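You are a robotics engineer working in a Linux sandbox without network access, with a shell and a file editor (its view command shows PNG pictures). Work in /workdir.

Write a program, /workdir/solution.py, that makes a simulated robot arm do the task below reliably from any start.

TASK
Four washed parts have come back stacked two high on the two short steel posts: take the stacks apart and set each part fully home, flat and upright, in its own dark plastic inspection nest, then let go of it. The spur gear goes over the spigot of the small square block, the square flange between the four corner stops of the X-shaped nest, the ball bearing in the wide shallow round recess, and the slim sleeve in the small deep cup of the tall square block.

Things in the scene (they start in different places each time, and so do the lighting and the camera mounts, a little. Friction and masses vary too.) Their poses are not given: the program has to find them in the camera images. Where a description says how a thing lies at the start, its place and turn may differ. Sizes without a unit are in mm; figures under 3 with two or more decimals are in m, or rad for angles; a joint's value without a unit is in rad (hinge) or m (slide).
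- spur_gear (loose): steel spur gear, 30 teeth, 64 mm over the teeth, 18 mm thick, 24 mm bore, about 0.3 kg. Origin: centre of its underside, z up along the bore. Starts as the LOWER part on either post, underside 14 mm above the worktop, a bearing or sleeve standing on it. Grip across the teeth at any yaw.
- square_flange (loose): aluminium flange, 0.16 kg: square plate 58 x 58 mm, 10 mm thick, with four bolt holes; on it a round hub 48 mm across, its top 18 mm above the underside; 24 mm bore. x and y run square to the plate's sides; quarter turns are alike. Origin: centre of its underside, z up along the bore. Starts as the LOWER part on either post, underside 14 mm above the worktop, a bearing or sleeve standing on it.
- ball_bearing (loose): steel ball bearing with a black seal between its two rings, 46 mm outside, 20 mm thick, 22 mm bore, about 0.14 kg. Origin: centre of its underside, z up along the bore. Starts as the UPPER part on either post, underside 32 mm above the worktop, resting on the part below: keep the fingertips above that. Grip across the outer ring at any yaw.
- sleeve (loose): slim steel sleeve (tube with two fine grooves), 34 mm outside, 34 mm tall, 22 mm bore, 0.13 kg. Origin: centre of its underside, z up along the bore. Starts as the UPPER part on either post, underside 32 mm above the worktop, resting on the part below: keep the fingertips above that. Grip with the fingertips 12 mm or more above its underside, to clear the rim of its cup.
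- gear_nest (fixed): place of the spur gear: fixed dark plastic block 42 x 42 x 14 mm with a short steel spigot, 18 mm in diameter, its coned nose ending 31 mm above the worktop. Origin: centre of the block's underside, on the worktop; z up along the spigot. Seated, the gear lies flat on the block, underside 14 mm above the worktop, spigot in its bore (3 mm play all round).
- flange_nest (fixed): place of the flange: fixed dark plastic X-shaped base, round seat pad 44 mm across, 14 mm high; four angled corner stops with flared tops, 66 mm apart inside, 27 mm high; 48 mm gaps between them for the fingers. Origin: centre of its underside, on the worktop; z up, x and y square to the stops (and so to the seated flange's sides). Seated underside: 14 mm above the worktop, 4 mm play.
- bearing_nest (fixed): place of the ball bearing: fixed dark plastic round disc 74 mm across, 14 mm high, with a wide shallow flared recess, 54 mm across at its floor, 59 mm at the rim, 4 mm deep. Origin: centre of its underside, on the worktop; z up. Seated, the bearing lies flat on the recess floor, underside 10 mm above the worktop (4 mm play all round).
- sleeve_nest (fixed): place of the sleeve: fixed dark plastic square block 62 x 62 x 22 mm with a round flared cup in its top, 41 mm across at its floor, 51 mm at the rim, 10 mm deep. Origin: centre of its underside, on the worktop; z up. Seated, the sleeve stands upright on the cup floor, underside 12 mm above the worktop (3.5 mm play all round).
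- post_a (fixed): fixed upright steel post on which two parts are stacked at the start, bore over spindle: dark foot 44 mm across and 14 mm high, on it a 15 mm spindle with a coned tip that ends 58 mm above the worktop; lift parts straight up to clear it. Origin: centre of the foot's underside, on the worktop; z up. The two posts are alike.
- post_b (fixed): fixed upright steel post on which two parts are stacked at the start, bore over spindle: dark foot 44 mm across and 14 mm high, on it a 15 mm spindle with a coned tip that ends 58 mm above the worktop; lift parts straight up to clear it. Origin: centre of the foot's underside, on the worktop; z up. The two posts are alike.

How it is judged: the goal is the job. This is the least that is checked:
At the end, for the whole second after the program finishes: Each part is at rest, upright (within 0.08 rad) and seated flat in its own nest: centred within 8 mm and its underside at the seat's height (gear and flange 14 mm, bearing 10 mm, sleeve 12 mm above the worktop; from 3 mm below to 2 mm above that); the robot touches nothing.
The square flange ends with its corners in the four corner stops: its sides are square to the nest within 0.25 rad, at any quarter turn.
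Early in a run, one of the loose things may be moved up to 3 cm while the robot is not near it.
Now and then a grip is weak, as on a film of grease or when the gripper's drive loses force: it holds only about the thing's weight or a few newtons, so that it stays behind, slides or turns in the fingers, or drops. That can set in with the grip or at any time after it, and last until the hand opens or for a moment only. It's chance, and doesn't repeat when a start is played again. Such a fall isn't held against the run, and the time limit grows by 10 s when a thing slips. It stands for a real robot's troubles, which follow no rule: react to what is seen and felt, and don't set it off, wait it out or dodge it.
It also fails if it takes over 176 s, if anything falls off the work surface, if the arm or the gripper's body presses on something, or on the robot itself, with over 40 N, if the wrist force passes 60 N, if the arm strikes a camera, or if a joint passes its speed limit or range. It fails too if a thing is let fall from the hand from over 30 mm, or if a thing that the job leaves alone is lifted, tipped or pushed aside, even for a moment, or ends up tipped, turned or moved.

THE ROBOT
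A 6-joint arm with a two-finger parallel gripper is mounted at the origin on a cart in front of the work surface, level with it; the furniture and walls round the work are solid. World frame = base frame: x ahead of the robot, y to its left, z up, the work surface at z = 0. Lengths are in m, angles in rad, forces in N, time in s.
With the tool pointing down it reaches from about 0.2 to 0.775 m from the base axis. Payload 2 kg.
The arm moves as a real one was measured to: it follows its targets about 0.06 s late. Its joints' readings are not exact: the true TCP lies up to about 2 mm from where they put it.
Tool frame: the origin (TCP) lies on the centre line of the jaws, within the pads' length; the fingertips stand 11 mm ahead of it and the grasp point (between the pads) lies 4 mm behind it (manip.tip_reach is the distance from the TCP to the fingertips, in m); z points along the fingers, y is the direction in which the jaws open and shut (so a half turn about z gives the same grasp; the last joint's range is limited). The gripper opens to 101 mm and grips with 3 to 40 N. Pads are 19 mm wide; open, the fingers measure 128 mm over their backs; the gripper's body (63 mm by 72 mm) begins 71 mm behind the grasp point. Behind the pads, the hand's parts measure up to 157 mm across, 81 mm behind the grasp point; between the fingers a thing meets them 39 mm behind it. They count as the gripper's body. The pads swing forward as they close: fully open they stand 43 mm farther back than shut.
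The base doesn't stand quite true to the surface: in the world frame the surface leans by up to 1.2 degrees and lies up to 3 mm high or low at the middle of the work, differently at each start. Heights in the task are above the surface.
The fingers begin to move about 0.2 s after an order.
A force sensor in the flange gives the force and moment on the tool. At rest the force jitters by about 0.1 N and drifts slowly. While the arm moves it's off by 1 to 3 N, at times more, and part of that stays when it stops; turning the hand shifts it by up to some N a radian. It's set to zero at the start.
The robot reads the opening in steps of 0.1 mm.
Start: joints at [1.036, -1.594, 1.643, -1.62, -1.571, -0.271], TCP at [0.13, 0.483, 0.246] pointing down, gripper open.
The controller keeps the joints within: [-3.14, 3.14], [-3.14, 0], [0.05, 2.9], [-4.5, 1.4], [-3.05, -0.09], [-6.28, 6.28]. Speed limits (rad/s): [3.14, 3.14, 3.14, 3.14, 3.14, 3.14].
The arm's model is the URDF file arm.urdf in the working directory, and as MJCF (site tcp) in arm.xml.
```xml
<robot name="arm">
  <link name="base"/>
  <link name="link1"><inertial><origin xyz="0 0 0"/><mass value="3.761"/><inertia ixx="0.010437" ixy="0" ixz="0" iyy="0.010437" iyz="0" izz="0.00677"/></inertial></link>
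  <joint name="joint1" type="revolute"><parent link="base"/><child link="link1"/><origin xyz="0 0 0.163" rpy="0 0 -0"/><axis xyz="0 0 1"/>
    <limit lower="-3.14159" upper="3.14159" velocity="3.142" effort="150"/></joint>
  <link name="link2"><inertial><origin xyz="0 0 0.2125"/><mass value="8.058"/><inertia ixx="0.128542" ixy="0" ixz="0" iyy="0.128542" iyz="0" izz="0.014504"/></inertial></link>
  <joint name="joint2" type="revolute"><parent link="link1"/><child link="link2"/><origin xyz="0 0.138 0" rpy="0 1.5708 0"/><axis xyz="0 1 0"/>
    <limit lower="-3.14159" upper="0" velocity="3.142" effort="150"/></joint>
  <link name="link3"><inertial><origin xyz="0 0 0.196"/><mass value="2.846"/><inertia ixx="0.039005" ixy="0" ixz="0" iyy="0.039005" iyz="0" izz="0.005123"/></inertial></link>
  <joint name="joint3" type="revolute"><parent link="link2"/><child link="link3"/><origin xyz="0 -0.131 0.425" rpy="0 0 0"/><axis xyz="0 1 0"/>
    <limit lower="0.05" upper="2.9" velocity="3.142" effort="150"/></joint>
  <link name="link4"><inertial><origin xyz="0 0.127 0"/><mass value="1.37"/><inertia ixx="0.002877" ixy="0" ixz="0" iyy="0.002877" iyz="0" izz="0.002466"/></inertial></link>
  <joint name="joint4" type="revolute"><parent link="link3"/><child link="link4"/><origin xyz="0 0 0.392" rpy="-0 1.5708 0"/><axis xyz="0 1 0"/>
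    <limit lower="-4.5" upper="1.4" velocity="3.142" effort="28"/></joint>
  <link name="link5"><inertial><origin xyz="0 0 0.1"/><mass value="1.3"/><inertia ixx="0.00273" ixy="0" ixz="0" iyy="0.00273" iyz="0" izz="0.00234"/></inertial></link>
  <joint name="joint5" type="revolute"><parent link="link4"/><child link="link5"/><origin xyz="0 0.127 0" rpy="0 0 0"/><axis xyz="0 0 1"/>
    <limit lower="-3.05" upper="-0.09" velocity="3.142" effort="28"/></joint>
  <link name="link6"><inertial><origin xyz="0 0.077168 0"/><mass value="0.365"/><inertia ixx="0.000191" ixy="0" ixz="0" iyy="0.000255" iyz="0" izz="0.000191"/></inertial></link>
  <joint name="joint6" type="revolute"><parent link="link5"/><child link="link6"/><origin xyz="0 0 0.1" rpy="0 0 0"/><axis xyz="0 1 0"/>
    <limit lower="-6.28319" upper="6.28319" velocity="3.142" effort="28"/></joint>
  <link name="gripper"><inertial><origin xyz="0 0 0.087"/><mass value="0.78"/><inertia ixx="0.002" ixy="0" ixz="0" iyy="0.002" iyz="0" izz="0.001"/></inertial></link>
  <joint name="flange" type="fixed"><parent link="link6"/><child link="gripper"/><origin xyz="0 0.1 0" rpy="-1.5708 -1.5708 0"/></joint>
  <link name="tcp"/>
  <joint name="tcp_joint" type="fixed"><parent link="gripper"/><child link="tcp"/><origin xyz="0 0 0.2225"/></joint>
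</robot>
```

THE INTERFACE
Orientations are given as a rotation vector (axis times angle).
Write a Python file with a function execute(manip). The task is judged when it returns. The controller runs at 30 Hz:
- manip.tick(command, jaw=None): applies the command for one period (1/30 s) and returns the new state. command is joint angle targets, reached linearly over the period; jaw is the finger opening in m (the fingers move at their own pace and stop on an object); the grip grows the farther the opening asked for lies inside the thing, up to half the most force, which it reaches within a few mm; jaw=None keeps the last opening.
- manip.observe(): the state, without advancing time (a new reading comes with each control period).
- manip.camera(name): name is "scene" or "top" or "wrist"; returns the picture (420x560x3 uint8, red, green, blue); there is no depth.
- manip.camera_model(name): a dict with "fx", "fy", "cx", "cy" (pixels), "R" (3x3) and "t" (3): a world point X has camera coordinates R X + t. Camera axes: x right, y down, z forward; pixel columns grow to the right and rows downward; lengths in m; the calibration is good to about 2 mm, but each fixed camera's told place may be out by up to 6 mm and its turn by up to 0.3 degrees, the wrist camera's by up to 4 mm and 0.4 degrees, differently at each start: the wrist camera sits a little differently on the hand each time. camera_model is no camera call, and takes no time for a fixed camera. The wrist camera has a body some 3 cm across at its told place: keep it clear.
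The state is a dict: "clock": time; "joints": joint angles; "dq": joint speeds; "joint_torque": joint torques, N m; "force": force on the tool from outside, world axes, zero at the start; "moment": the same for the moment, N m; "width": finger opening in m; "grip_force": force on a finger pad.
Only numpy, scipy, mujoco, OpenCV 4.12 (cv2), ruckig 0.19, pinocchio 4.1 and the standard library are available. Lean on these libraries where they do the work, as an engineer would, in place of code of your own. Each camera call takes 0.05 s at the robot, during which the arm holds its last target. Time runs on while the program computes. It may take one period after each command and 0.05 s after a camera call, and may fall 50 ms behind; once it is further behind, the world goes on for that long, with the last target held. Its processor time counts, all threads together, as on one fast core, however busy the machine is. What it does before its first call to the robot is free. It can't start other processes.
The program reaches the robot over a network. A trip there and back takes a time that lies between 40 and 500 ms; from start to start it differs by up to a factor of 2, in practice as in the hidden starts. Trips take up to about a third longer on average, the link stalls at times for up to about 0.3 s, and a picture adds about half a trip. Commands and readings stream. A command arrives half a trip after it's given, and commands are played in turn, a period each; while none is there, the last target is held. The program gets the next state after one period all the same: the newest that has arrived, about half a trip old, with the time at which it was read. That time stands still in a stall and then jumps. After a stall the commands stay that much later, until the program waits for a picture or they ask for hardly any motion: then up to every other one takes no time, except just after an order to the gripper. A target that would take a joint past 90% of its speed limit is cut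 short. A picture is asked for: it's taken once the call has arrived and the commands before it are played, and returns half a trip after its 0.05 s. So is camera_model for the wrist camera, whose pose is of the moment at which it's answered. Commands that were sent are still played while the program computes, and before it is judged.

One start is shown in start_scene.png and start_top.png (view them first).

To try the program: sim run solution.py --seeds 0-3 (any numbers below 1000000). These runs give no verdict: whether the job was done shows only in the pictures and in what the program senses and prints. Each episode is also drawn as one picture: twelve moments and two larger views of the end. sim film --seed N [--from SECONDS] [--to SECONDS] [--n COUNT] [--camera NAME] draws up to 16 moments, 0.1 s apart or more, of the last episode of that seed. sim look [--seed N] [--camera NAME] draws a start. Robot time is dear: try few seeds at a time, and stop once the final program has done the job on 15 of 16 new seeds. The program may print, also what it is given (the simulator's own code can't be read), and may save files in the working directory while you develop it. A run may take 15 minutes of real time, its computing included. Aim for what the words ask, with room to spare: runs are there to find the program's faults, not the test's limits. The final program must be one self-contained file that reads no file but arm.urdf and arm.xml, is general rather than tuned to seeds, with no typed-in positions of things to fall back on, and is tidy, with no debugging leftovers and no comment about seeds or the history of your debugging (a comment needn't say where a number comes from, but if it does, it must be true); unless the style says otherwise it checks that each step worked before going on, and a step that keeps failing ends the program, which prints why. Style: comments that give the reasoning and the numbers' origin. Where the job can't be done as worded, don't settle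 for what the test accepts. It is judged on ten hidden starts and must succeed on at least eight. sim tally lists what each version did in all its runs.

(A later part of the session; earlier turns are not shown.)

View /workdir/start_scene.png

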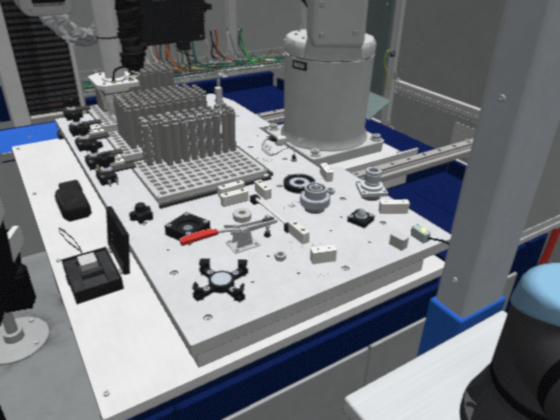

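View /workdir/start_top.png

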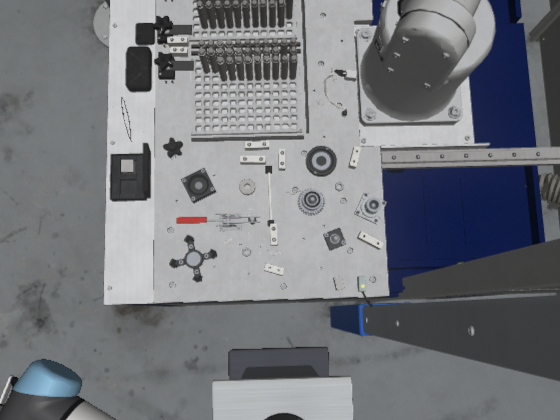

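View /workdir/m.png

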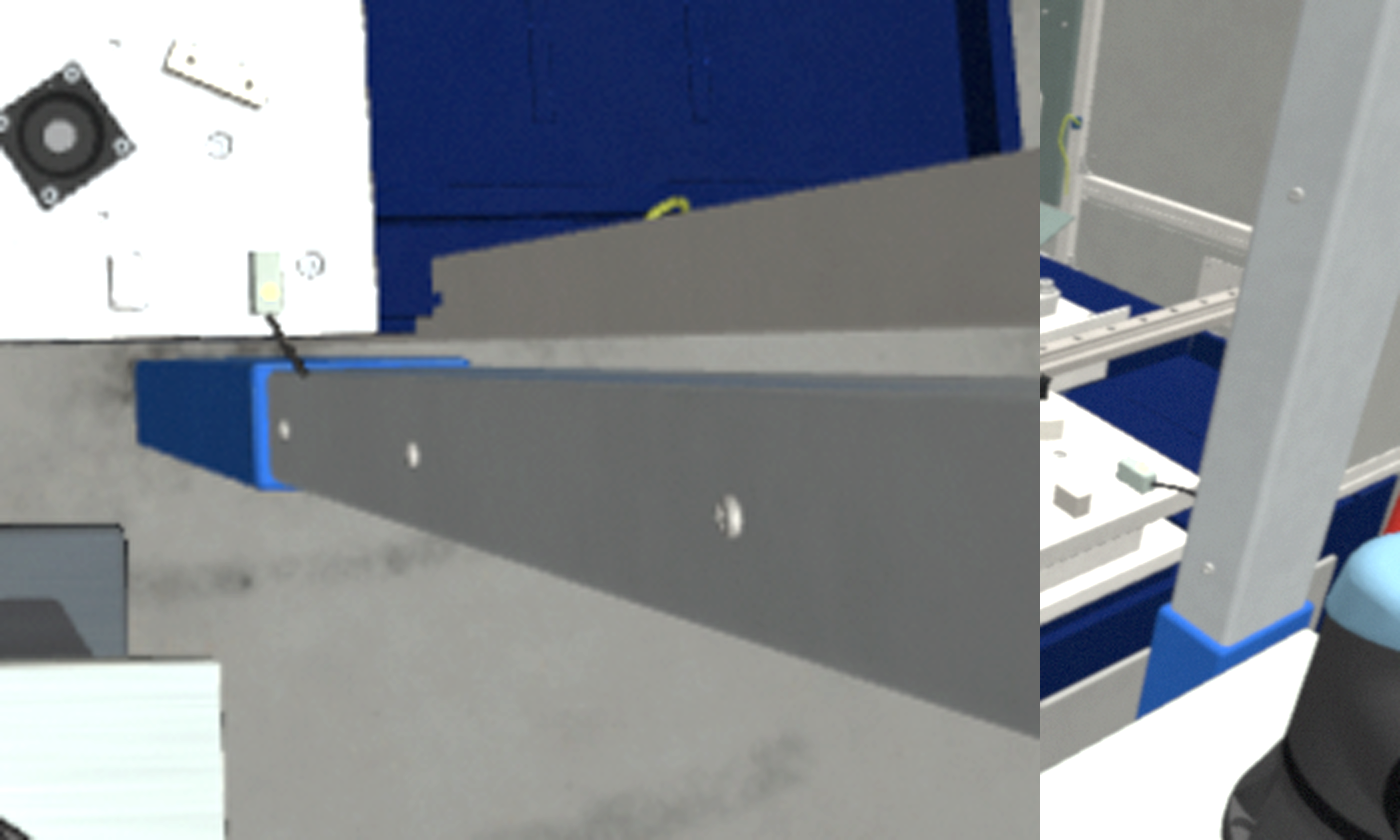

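```bash
cd /workdir; cat > t.py <<'E'
import pickle,numpy as np
o=pickle.load(open('d/p0.pk','rb'))
def ray(k,u,v):
    R=k['R'];d=R.T@np.array([(u-k['cx'])/k['fx'],(v-k['cy'])/k['fy'],1]);return -R.T@k['t'],d/np.linalg.norm(d)
def tri(a,b):
    rs=[ray(o['top'][1],300+a[0]/4-.5,210+a[1]/4-.5),ray(o['scene'][1],380+(b[0]-1040)/2-.5,b[1]/2-.5)]
    A=sum(np.eye(3)-np.outer(d,d) for c,d in rs);B=sum((np.eye(3)-np.outer(d,d))@c for c,d in rs)
    X=np.linalg.solve(A,B);print(X.round(4),[np.linalg.norm(np.cross(X-c,d)).round(4) for c,d in rs])
tri((284,430),(1208,568));tri((413,455),(1296,194));tri((255,362),(1160,605));tri((258,489),(1224,652));tri((268,292),(1137,468))
E
python3 t.py
```

```text
[ 0.271  -0.199  -0.0406] [np.float64(0.0008), np.float64(0.0008)]
[ 0.2773 -0.201   0.3037] [np.float64(0.0009), np.float64(0.0009)]
[ 0.3087 -0.1941 -0.1107] [np.float64(0.0002), np.float64(0.0002)]
[ 0.2316 -0.1926 -0.1076] [np.float64(0.0001), np.float64(0.0001)]
[ 0.3526 -0.1809  0.0276] [np.float64(0.0026), np.float64(0.0026)]
```

```bash
cd /workdir; mkdir -p L; time (for s in $(seq 10 49); do f=$(sim look --seed $s --camera top | awk '{print $2}'); cp $f L/$s.png; done); python3 -c "
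import cv2,numpy as np
I=[cv2.imread(f'L/{i}.png')[110:330,140:420] for i in range(10,40)]
cv2.imwrite('m.png',np.vstack([np.hstack(I[i:i+5]) for i in range(0,30,5)]))"
```

View /workdir/m.png

```text

real	2m20.348s
user	0m1.171s
sys	0m0.363s
```

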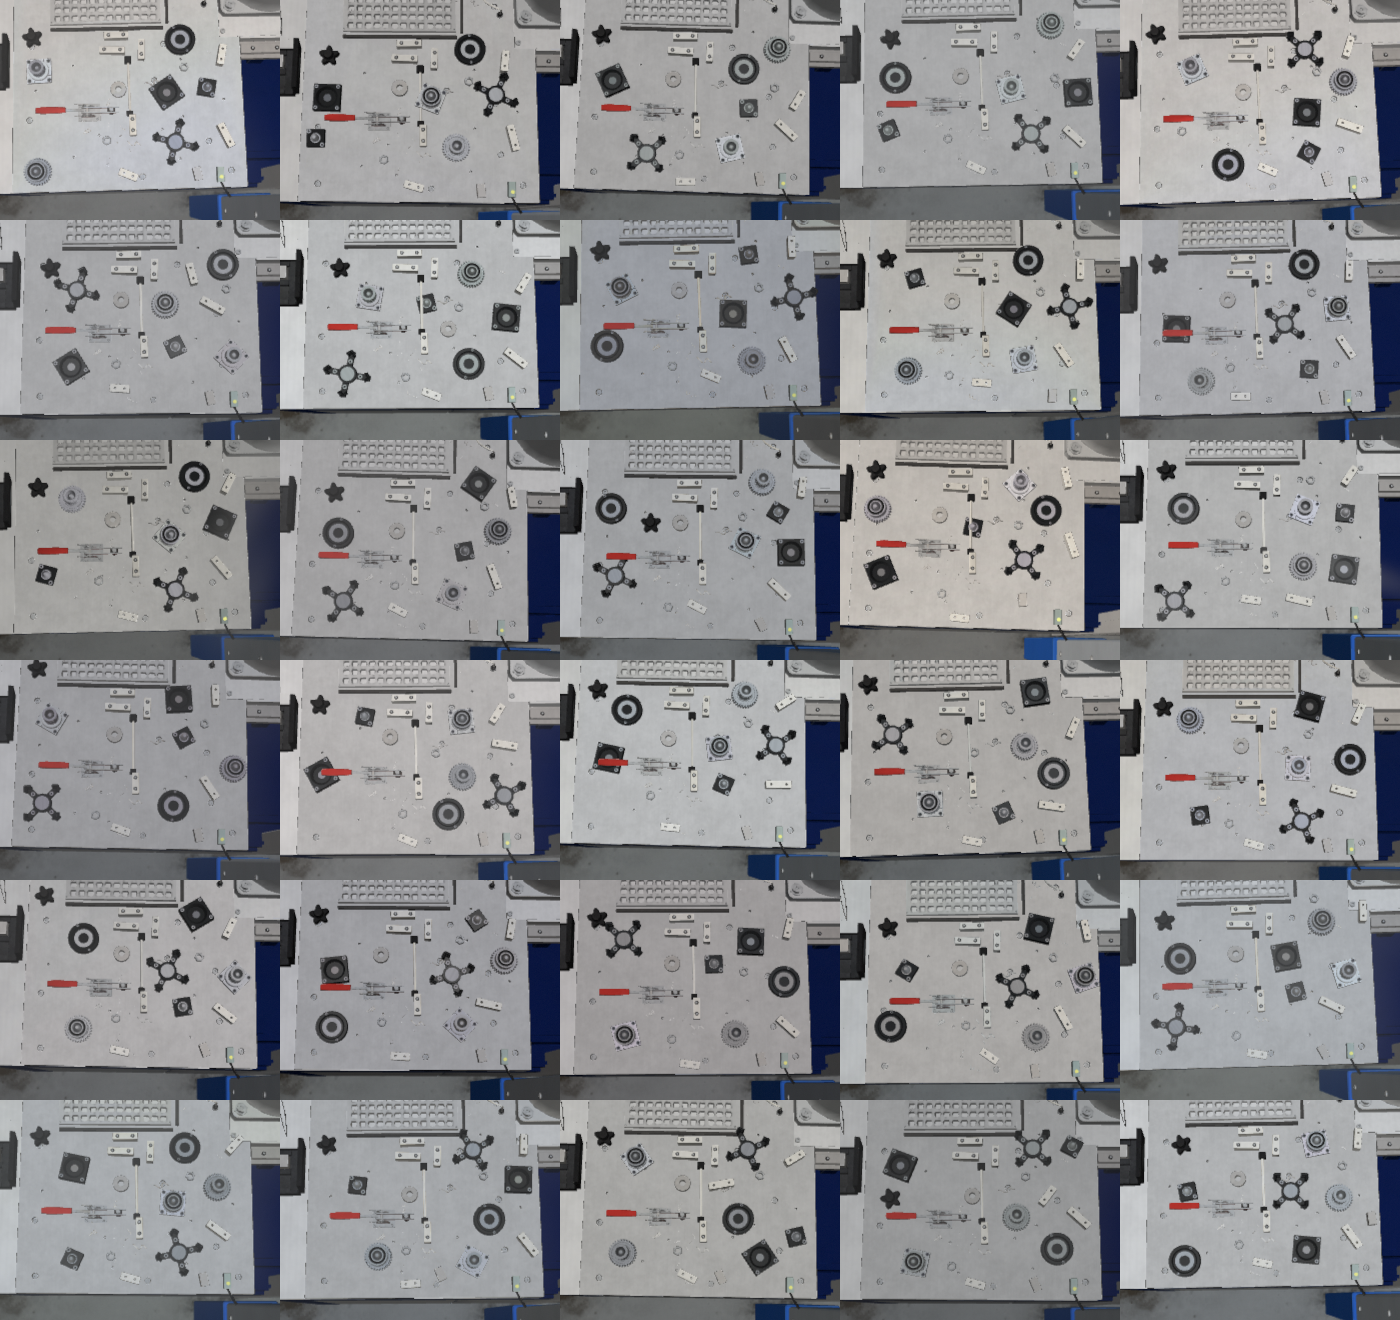

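```bash
cd /workdir; cat > lib0.py <<'E'
import numpy as np, cv2, pickle, pinocchio as pin
from scipy.spatial.transform import Rotation as Rot
np.set_printoptions(precision=4,suppress=True,linewidth=160)
MOD=pin.buildModelFromUrdf('arm.urdf');DAT=MOD.createData();F=MOD.getFrameId('tcp')
def fk(q):
    pin.framesForwardKinematics(MOD,DAT,np.asarray(q,float));T=DAT.oMf[F];return T.translation.copy(),T.rotation.copy()
def ik(p,R,q):
    q=q.copy()
    for _ in range(40):
        a,B=fk(q);e=np.r_[p-a,pin.log3(R@B.T)]
        if np.abs(e).max()<1e-6:break
        J=pin.computeFrameJacobian(MOD,DAT,q,F,pin.LOCAL_WORLD_ALIGNED);d=np.linalg.solve(J,e);q+=d/max(1,np.abs(d).max()/.4)
    return q
def down(y): return np.array([[np.cos(y),np.sin(y),0],[np.sin(y),-np.cos(y),0],[0,0,-1.]])
class A:
    def __init__(s,m): s.m=m;s.q=np.array(m.observe()['joints']);s.shots=[]
    def wait(s,t,jaw=None):
        for _ in range(int(t*30)): st=s.m.tick(s.q,jaw)
        return st
    def mj(s,q,T):
        n=int(T*30);a=s.q.copy()
        for i in range(1,n+1):
            u=i/n;s.q=a+(q-a)*u**3*(10-15*u+6*u*u);s.m.tick(s.q)
    def go(s,p,y,T=None):
        q=s.q.copy();q[0]=np.arctan2(p[1],p[0])-.25;q[5]=q[0]-y;q=ik(np.array(p,float),down(y),q)
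        s.mj(q,T or max(.8,np.abs(q-s.q).max()*1.0))
    def shot(s,tag,c='wrist'):
        s.wait(.3);im=s.m.camera(c);k=s.m.camera_model(c);st=s.wait(.1);s.shots.append(dict(tag=tag,c=c,im=im,k=k,q=st['joints'],qc=s.q.copy(),w=st['width']))
E
cat lib0.py > p1.py; cat >> p1.py <<'E'
def execute(m):
    a=A(m)
    P=dict(gn=(.392,.178),g=(.596,.19),f=(.562,-.065),bn=(.655,-.093))
    a.go((.39,.18,.2),0)
    for n,p in P.items():
        for y in (0,1.57): a.go((*p,.1),y);a.shot(n)
    a.go((.57,-.10,.1),0);a.shot('fn')
    a.go((.445,-.04,.1),0);a.shot('sn')
    a.go((.5,.12,.12),0);a.shot('clamp')
    a.go((.42,.0,.1),0)
    for w in (.101,.09,.08,.07,.064,.058,.046,.034,.02,0): 
        st=a.wait(.7,w);a.shot('w');print(w,st['width'],m.tip_reach)
    # touch the worktop with several openings
    for w in (0,.034,.046,.064,.08):
        a.wait(.8,w)
        back=.055*(np.cos(.0585)-np.sqrt(1-((w/2+.0032)/.055)**2))
        z=.011-back+.012;a.go((.39,-.005,z),0);a.wait(.4);f0=np.mean([a.wait(.04)['force'][2] for _ in range(5)])
        for i in range(150):
            z-=.00015;a.q=ik(np.array([.39,-.005,z]),down(0),a.q);st=m.tick(a.q)
            if st['force'][2]-f0>1.5: print(w,back,fk(st['joints'])[0][2],z,st['force'][2]-f0)
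            if st['force'][2]-f0>5:break
        a.go((.39,-.005,.04),0)
    a.go((.52,0,.12),0)
    for q1 in (-.35,-.40,-.44):
        q=a.q.copy();q[0]=q1;a.mj(q,1);a.shot('p','top');a.shot('p','scene');print(q1,a.wait(.1)['joint_torque'])
    pickle.dump(a.shots,open('d/p1.pk','wb'))
E
sim run p1.py --seeds 1; python3 -c "
import pickle,cv2,numpy as np
S=pickle.load(open('d/p1.pk','rb'))
I=[s['im'][...,::-1] for s in S]
cv2.imwrite('m.png',np.vstack([np.hstack(I[i:i+3]) for i in range(0,12,3)]))
cv2.imwrite('m2.png',np.vstack([np.hstack(I[-6::2]),np.hstack(I[-5::2])]))"
```

View /workdir/m.png

View /workdir/m2.png

```text
seed 1: stopped at 45.63 s: the force at the wrist passed 60 N (45.63 s)
  peaks (forces smoothed over 0.04 s; joint_speed as a share of its limit): {'wrist_N': 60.97, 'joint_speed': 0.61}
  printed:
    0.101 0.10074 0.011
    0.09 0.089936 0.011
    0.08 0.080008 0.011
    0.07 0.069934 0.011
    0.064 0.063948 0.011
    0.058 0.057962 0.011
    0.046 0.045989999999999996 0.011
    0.034 0.034018 0.011
    0.02 0.020002 0.011
    0 -0.0 0.011
    0 -9.152147487850871e-07 0.01378376257195002 0.01295091521474873 3.281859345359196
    0 -9.152147487850871e-07 0.013737283839147185 0.012800915214748729 10.65271295131516
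seed 1 drawn, picture: /workdir/pics/film_2_1.png
1 run
Traceback (most recent call last):
  File "<string>", line 3, in <module>
    S=pickle.load(open('d/p1.pk','rb'))
                  ~~~~^^^^^^^^^^^^^^^^
FileNotFoundError: [Errno 2] No such file or directory: 'd/p1.pk'
```

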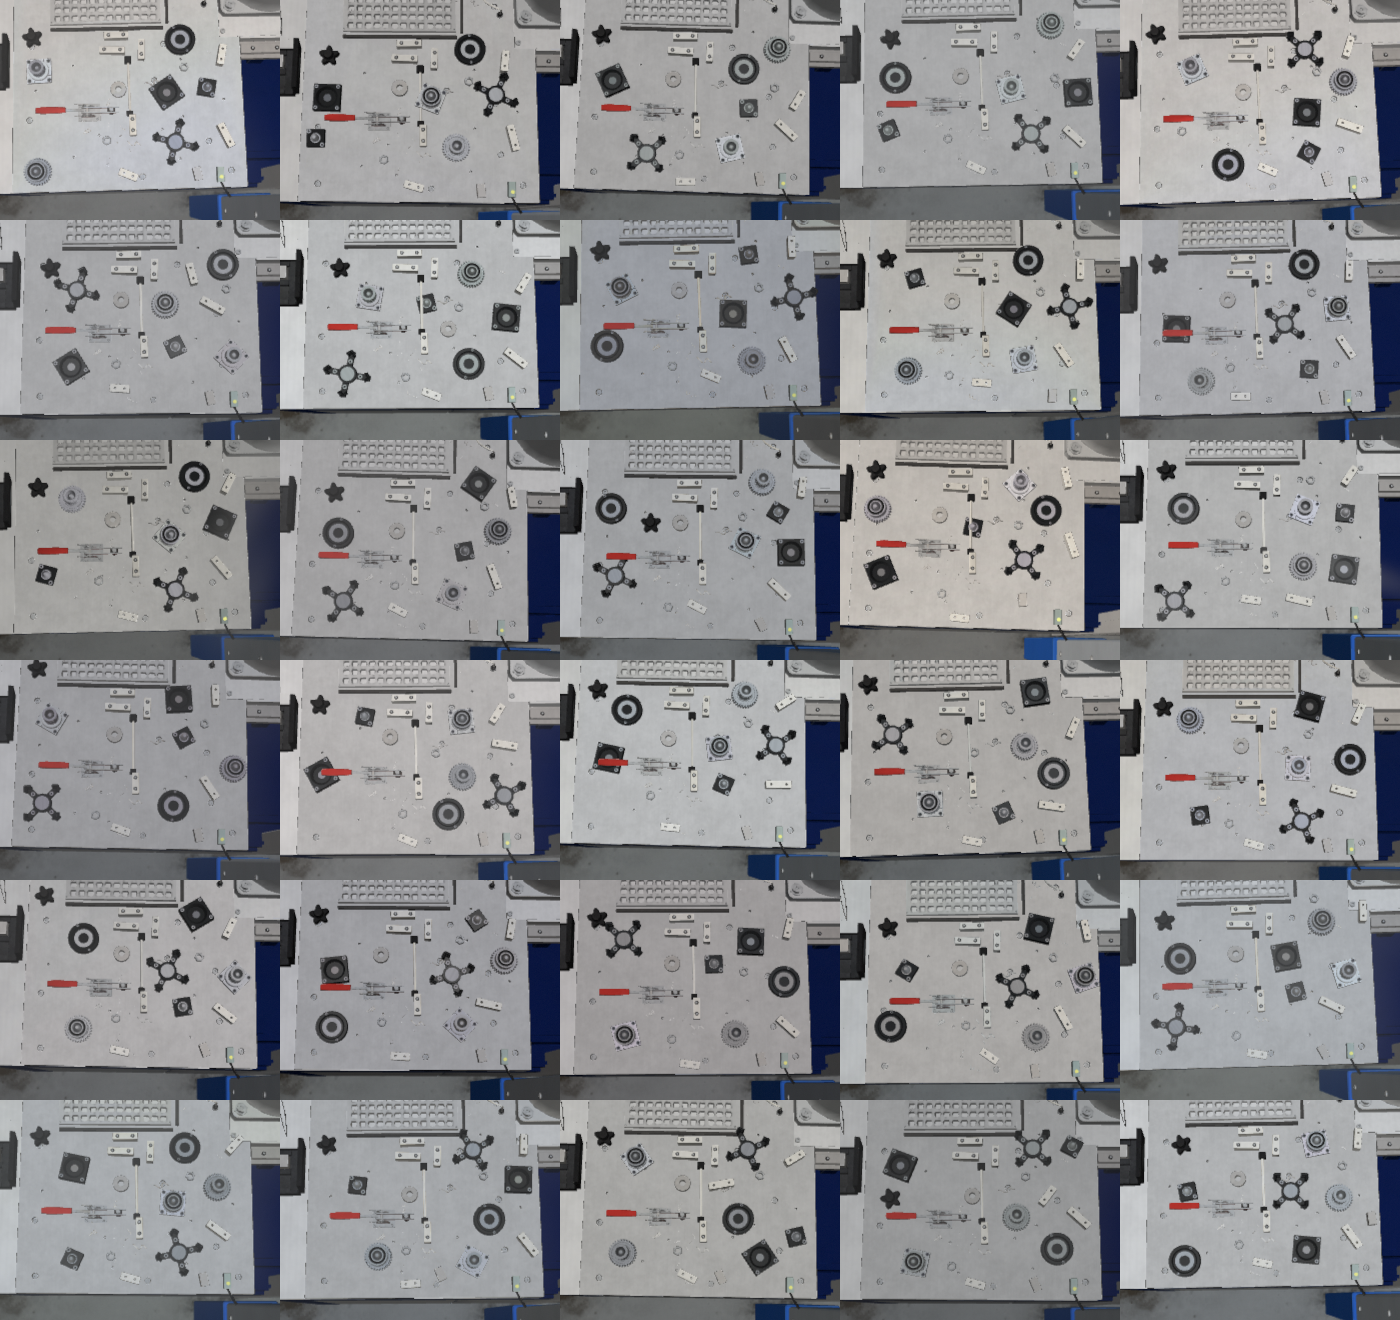

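```text
The path /workdir/m2.png does not exist. Please provide a valid path.
```

```bash
cd /workdir; python3 - <<'E'
s=open('p1.py').read()
i=s.index("    # touch");j=s.index("    a.go((.52,0,.12)")
s=s[:i]+s[j:]+'''    a.go((.39,-.005,.1),0)
    for w in (.034,.064):
        a.wait(1,w)
        back=.055*(np.cos(.0585)-np.sqrt(1-((w/2+.0032)/.055)**2))
        z=.0138-back+.004;a.go((.39,-.005,z),0,1.5);a.wait(.4);f0=np.mean([a.wait(.04)['force'][2] for _ in range(5)])
        for i in range(250):
            z-=.00004;a.q=ik(np.array([.39,-.005,z]),down(0),a.q);st=m.tick(a.q)
            if st['force'][2]-f0>1.5: print(w,back,fk(st['joints'])[0][2],z,st['force'][2]-f0)
            if st['force'][2]-f0>3:break
        a.q=ik(np.array([.39,-.005,z+.001]),down(0),a.q)
        a.go((.39,-.005,.04),0)
'''
open('p1.py','w').write(s)
E
sim film --seed 1 --from 43 --to 45.6 --n 6 --camera wrist
sim run p1.py --seeds 1; python3 -c "
import pickle,cv2,numpy as np
S=pickle.load(open('d/p1.pk','rb'))
I=[s['im'][...,::-1] for s in S]
cv2.imwrite('m.png',np.vstack([np.hstack(I[i:i+3]) for i in range(0,12,3)]))
cv2.imwrite('m2.png',np.vstack([np.hstack(I[-6::2]),np.hstack(I[-5::2])]))"
```

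View /workdir/m.png

View /workdir/m2.png

```text
picture: /workdir/pics/part_0_1.png
seed 1: stopped at 49.96 s: the force at the wrist passed 60 N (49.96 s)
  peaks (forces smoothed over 0.04 s; joint_speed as a share of its limit): {'wrist_N': 63.09, 'joint_speed': 0.61}
  printed:
    0.101 0.10074 0.011
    0.09 0.089936 0.011
    0.08 0.080008 0.011
    0.07 0.069934 0.011
    0.064 0.063948 0.011
    0.058 0.057962 0.011
    0.046 0.045989999999999996 0.011
    0.034 0.034018 0.011
    0.02 0.020002 0.011
    0 -0.0 0.011
    -0.35 [ -0.0857 -24.4709 -21.2724  -2.4185  -0.0534   0.0462]
    -0.4 [ -0.0554 -24.4234 -21.2737  -2.4035   0.0117  -0.0438]
    -0.44 [ -0.0085 -24.5012 -21.2739  -2.4449   0.0828  -0.0176]
seed 1 drawn, picture: /workdir/pics/film_3_1.png
1 run
```

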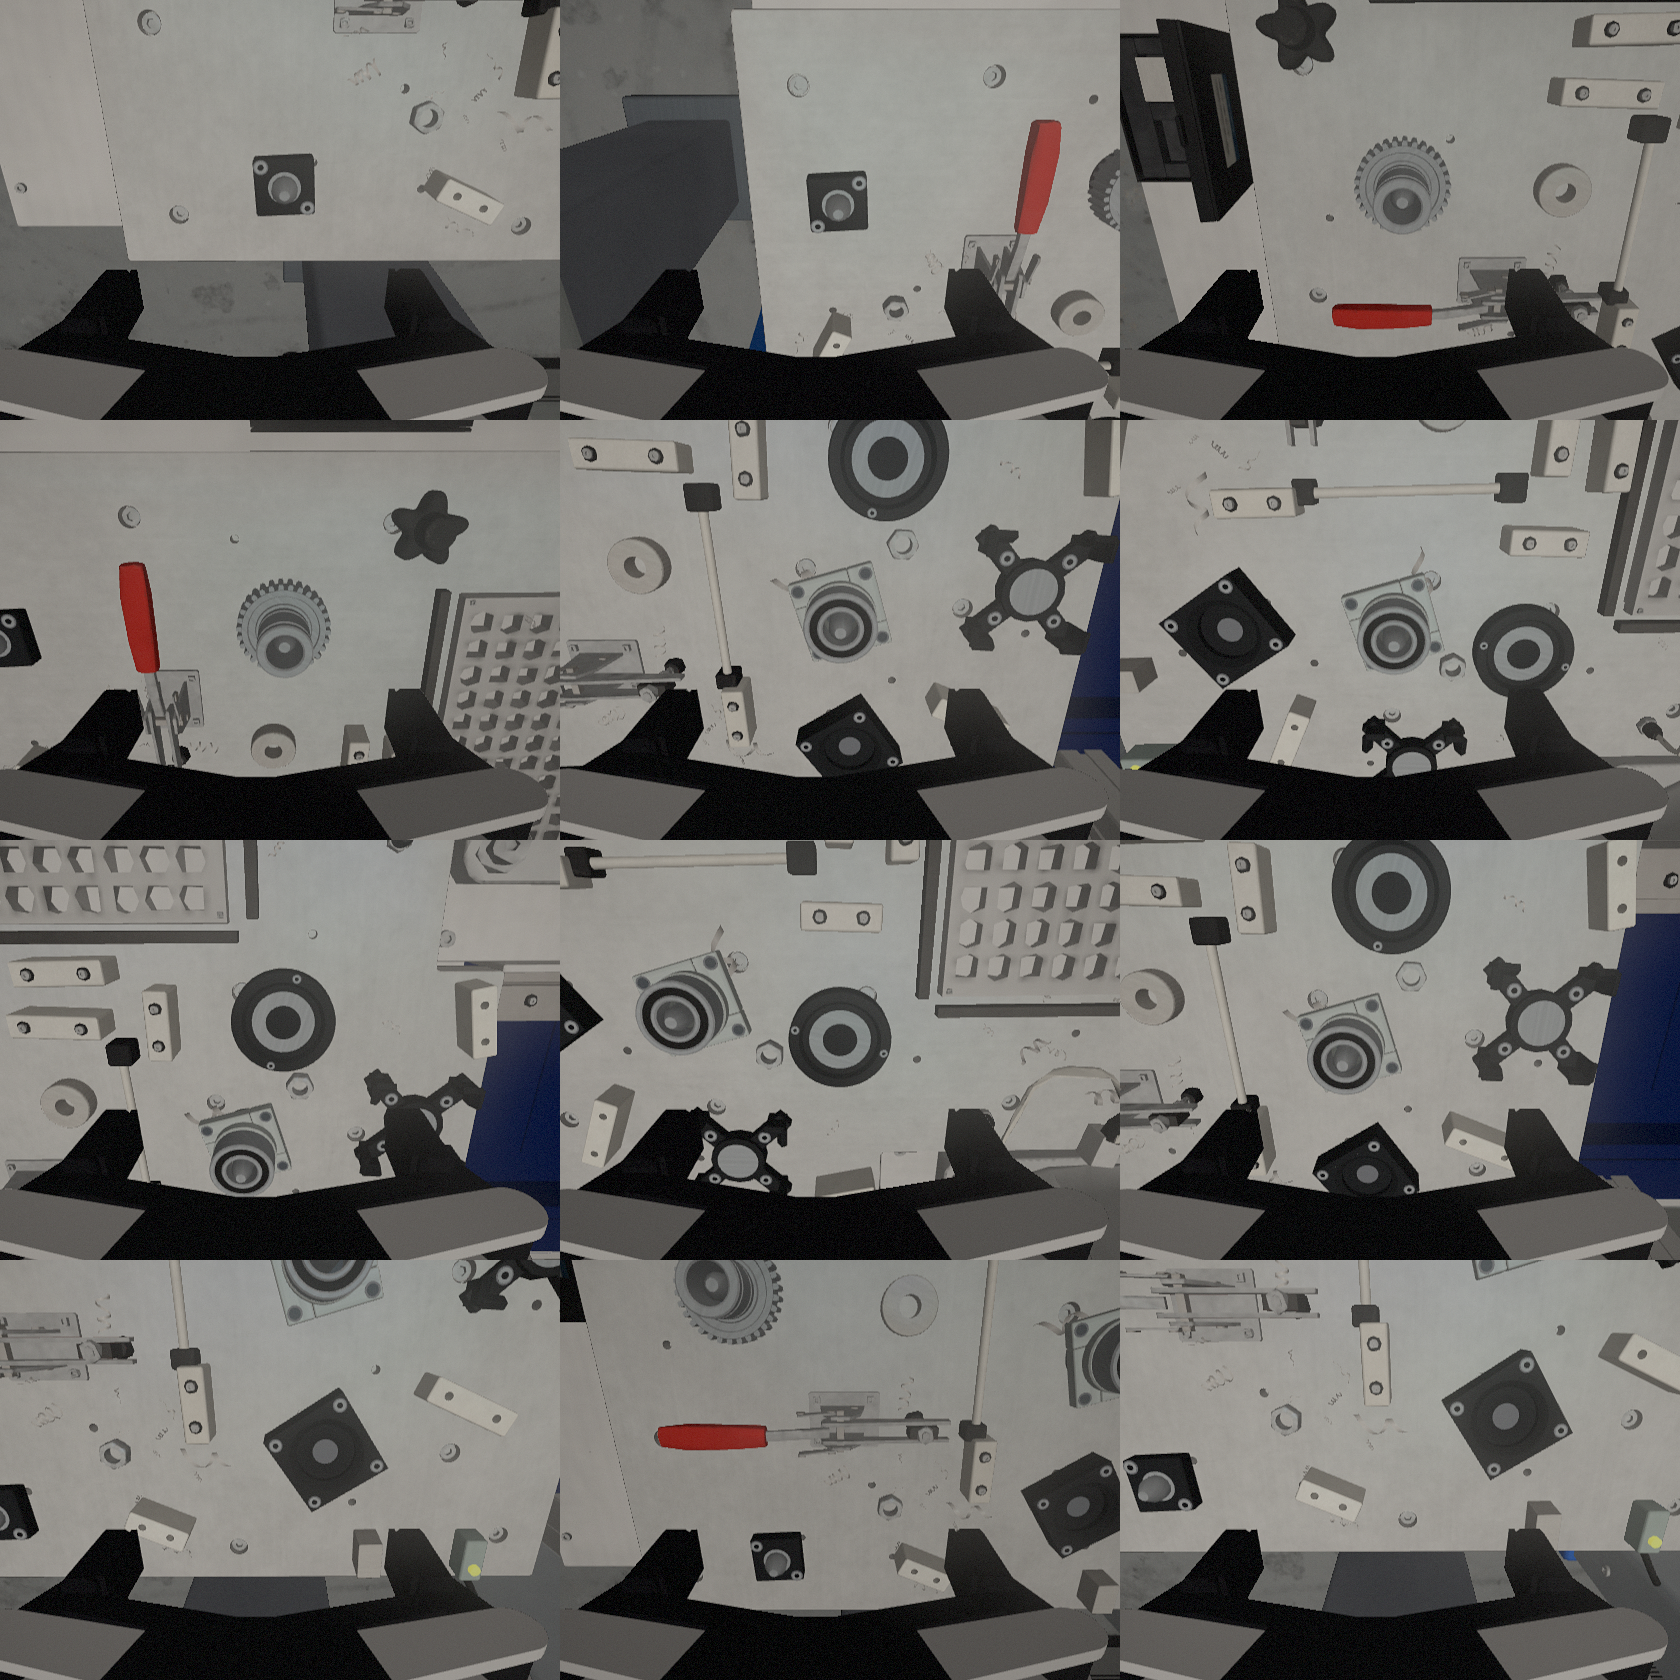

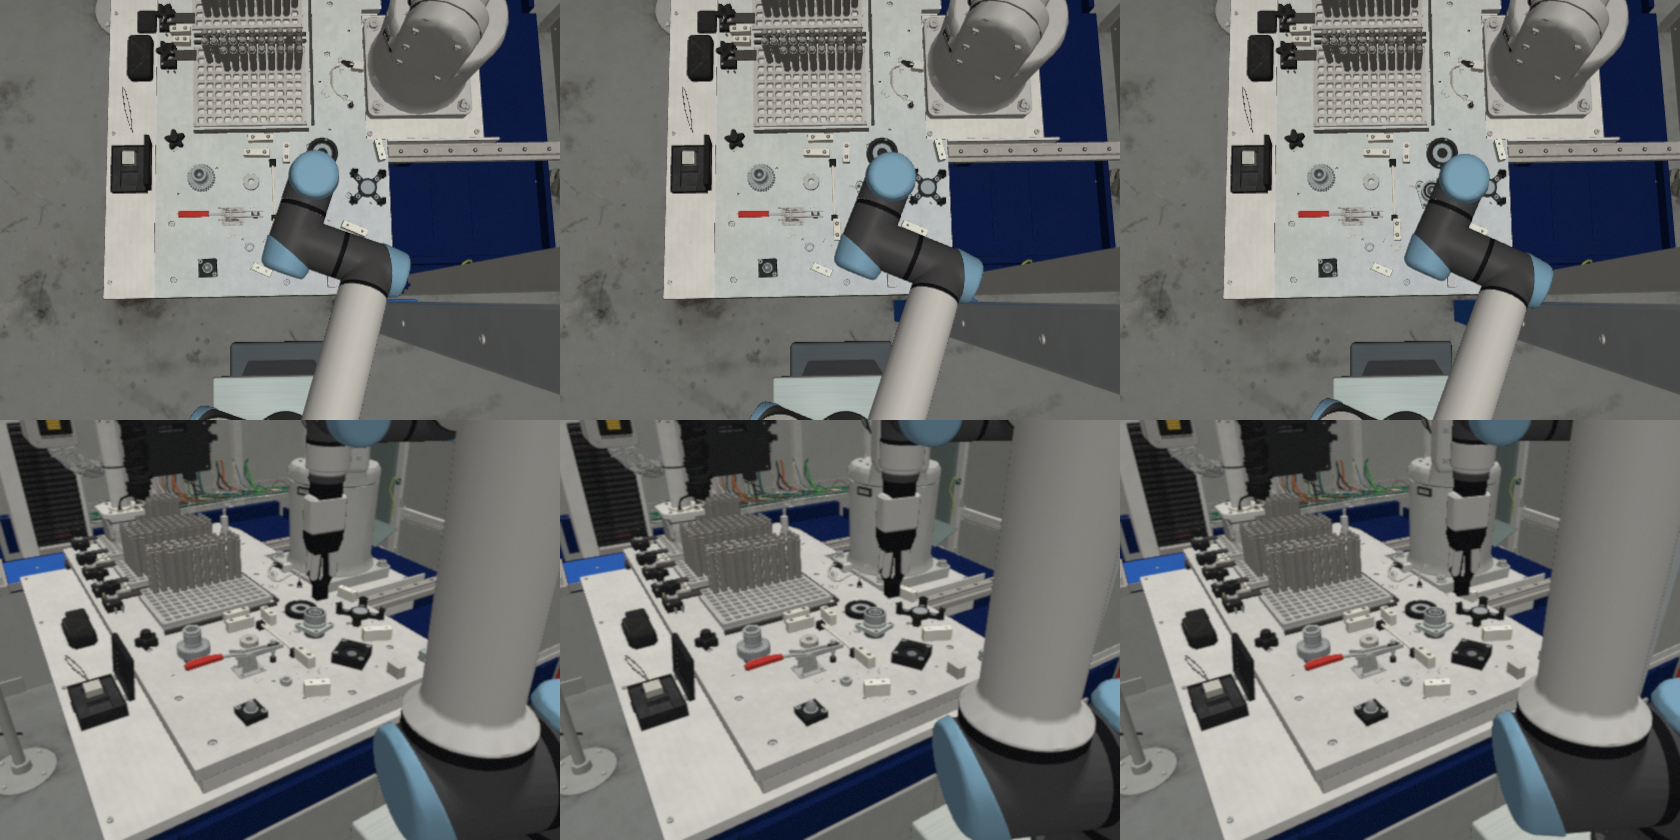

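```bash
cd /workdir; sim film --seed 1 --from 49.4 --to 49.96 --n 4 --camera wrist; python3 -c "
import pickle,cv2,numpy as np
from lib0 import *
S=pickle.load(open('d/p1.pk','rb'))
I=[cv2.resize(cv2.convertScaleAbs(s['im'][200:340,90:440,::-1],alpha=1.5),None,fx=2,fy=2,interpolation=cv2.INTER_CUBIC) for s in S if s['tag']=='w']
cv2.imwrite('m.png',np.vstack([np.hstack(I[i:i+2]) for i in range(0,10,2)]))
for s in S[:13]:
    p,R=fk(s['q']);k=s['k'];print(R.T@(-k['R'].T@k['t']-p),pin.log3(R.T@k['R'].T),(s['q']-s['qc'])*1e3,k['fx'])
"; ls -t pics | head -3
```

View /workdir/m.png

```text
picture: /workdir/pics/part_1_1.png
[ 0.0855  0.0053 -0.1626] [-0.307  -0.3084  1.5493] [-0.0049 -0.0079  0.0088  0.0271 -0.0193  0.0154] 372.40635788288677
[ 0.0855  0.0053 -0.1626] [-0.3071 -0.3084  1.5493] [0.0063 0.0389 0.0229 0.0102 0.0079 0.0066] 372.40635788288677
[ 0.0855  0.0053 -0.1625] [-0.307  -0.3085  1.5493] [ 0.0015  0.0144 -0.026  -0.0084 -0.0073  0.0218] 372.40635788288677
[ 0.0855  0.0053 -0.1626] [-0.3071 -0.3084  1.5493] [ 0.0249  0.0137 -0.0123  0.0226 -0.004   0.0252] 372.40635788288677
[ 0.0855  0.0053 -0.1626] [-0.3071 -0.3084  1.5493] [-0.0129 -0.0052  0.0209 -0.0253  0.0169 -0.0046] 372.40635788288677
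[ 0.0855  0.0053 -0.1626] [-0.3071 -0.3084  1.5493] [-0.0138 -0.0057  0.0102  0.0198  0.0216  0.0105] 372.40635788288677
[ 0.0855  0.0053 -0.1626] [-0.307  -0.3084  1.5493] [-0.0096  0.0071 -0.0007  0.008  -0.0071 -0.0013] 372.40635788288677
[ 0.0855  0.0053 -0.1625] [-0.307  -0.3085  1.5493] [-0.0106 -0.005  -0.001  -0.0297  0.0336 -0.0343] 372.40635788288677
[ 0.0856  0.0053 -0.1626] [-0.307  -0.3084  1.5493] [ 0.0038 -0.0107  0.0208  0.0161 -0.007   0.0001] 372.40635788288677
[ 0.0855  0.0053 -0.1626] [-0.307  -0.3084  1.5493] [-0.0217  0.0253 -0.0119  0.0128 -0.0191 -0.0014] 372.40635788288677
[ 0.0855  0.0053 -0.1625] [-0.307  -0.3085  1.5493] [ 0.0072 -0.0208 -0.0009  0.0133 -0.0313  0.0035] 372.40635788288677
[ 0.0856  0.0053 -0.1626] [-0.307  -0.3085  1.5494] [ 0.0533 -0.0144  0.0309 -0.014  -0.0072  0.0016] 372.40635788288677
[ 0.0855  0.0053 -0.1625] [-0.3071 -0.3085  1.5493] [-0.0187 -0.0144  0.0069 -0.014   0.0048  0.0256] 372.40635788288677
part_1_1.png
film_3_1.png
part_0_1.png
```

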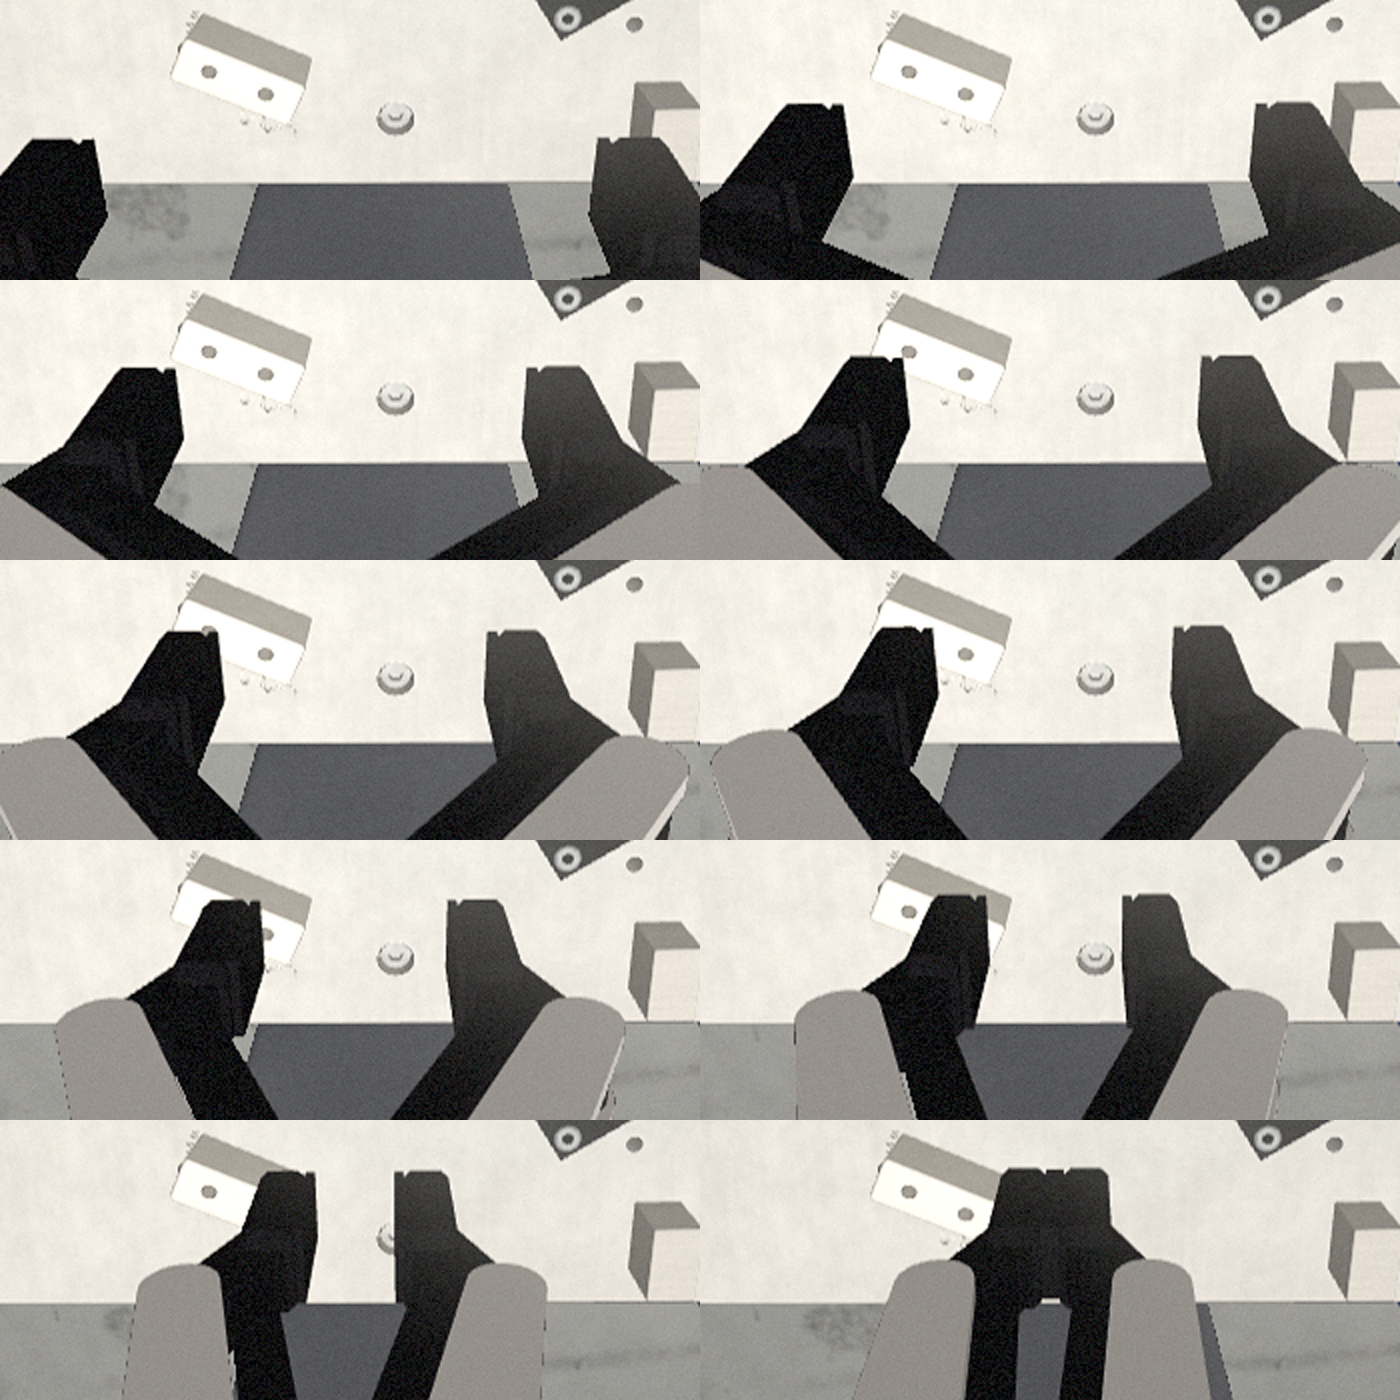

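View /workdir/pics/part_1_1.png

View /workdir/pics/part_0_1.png

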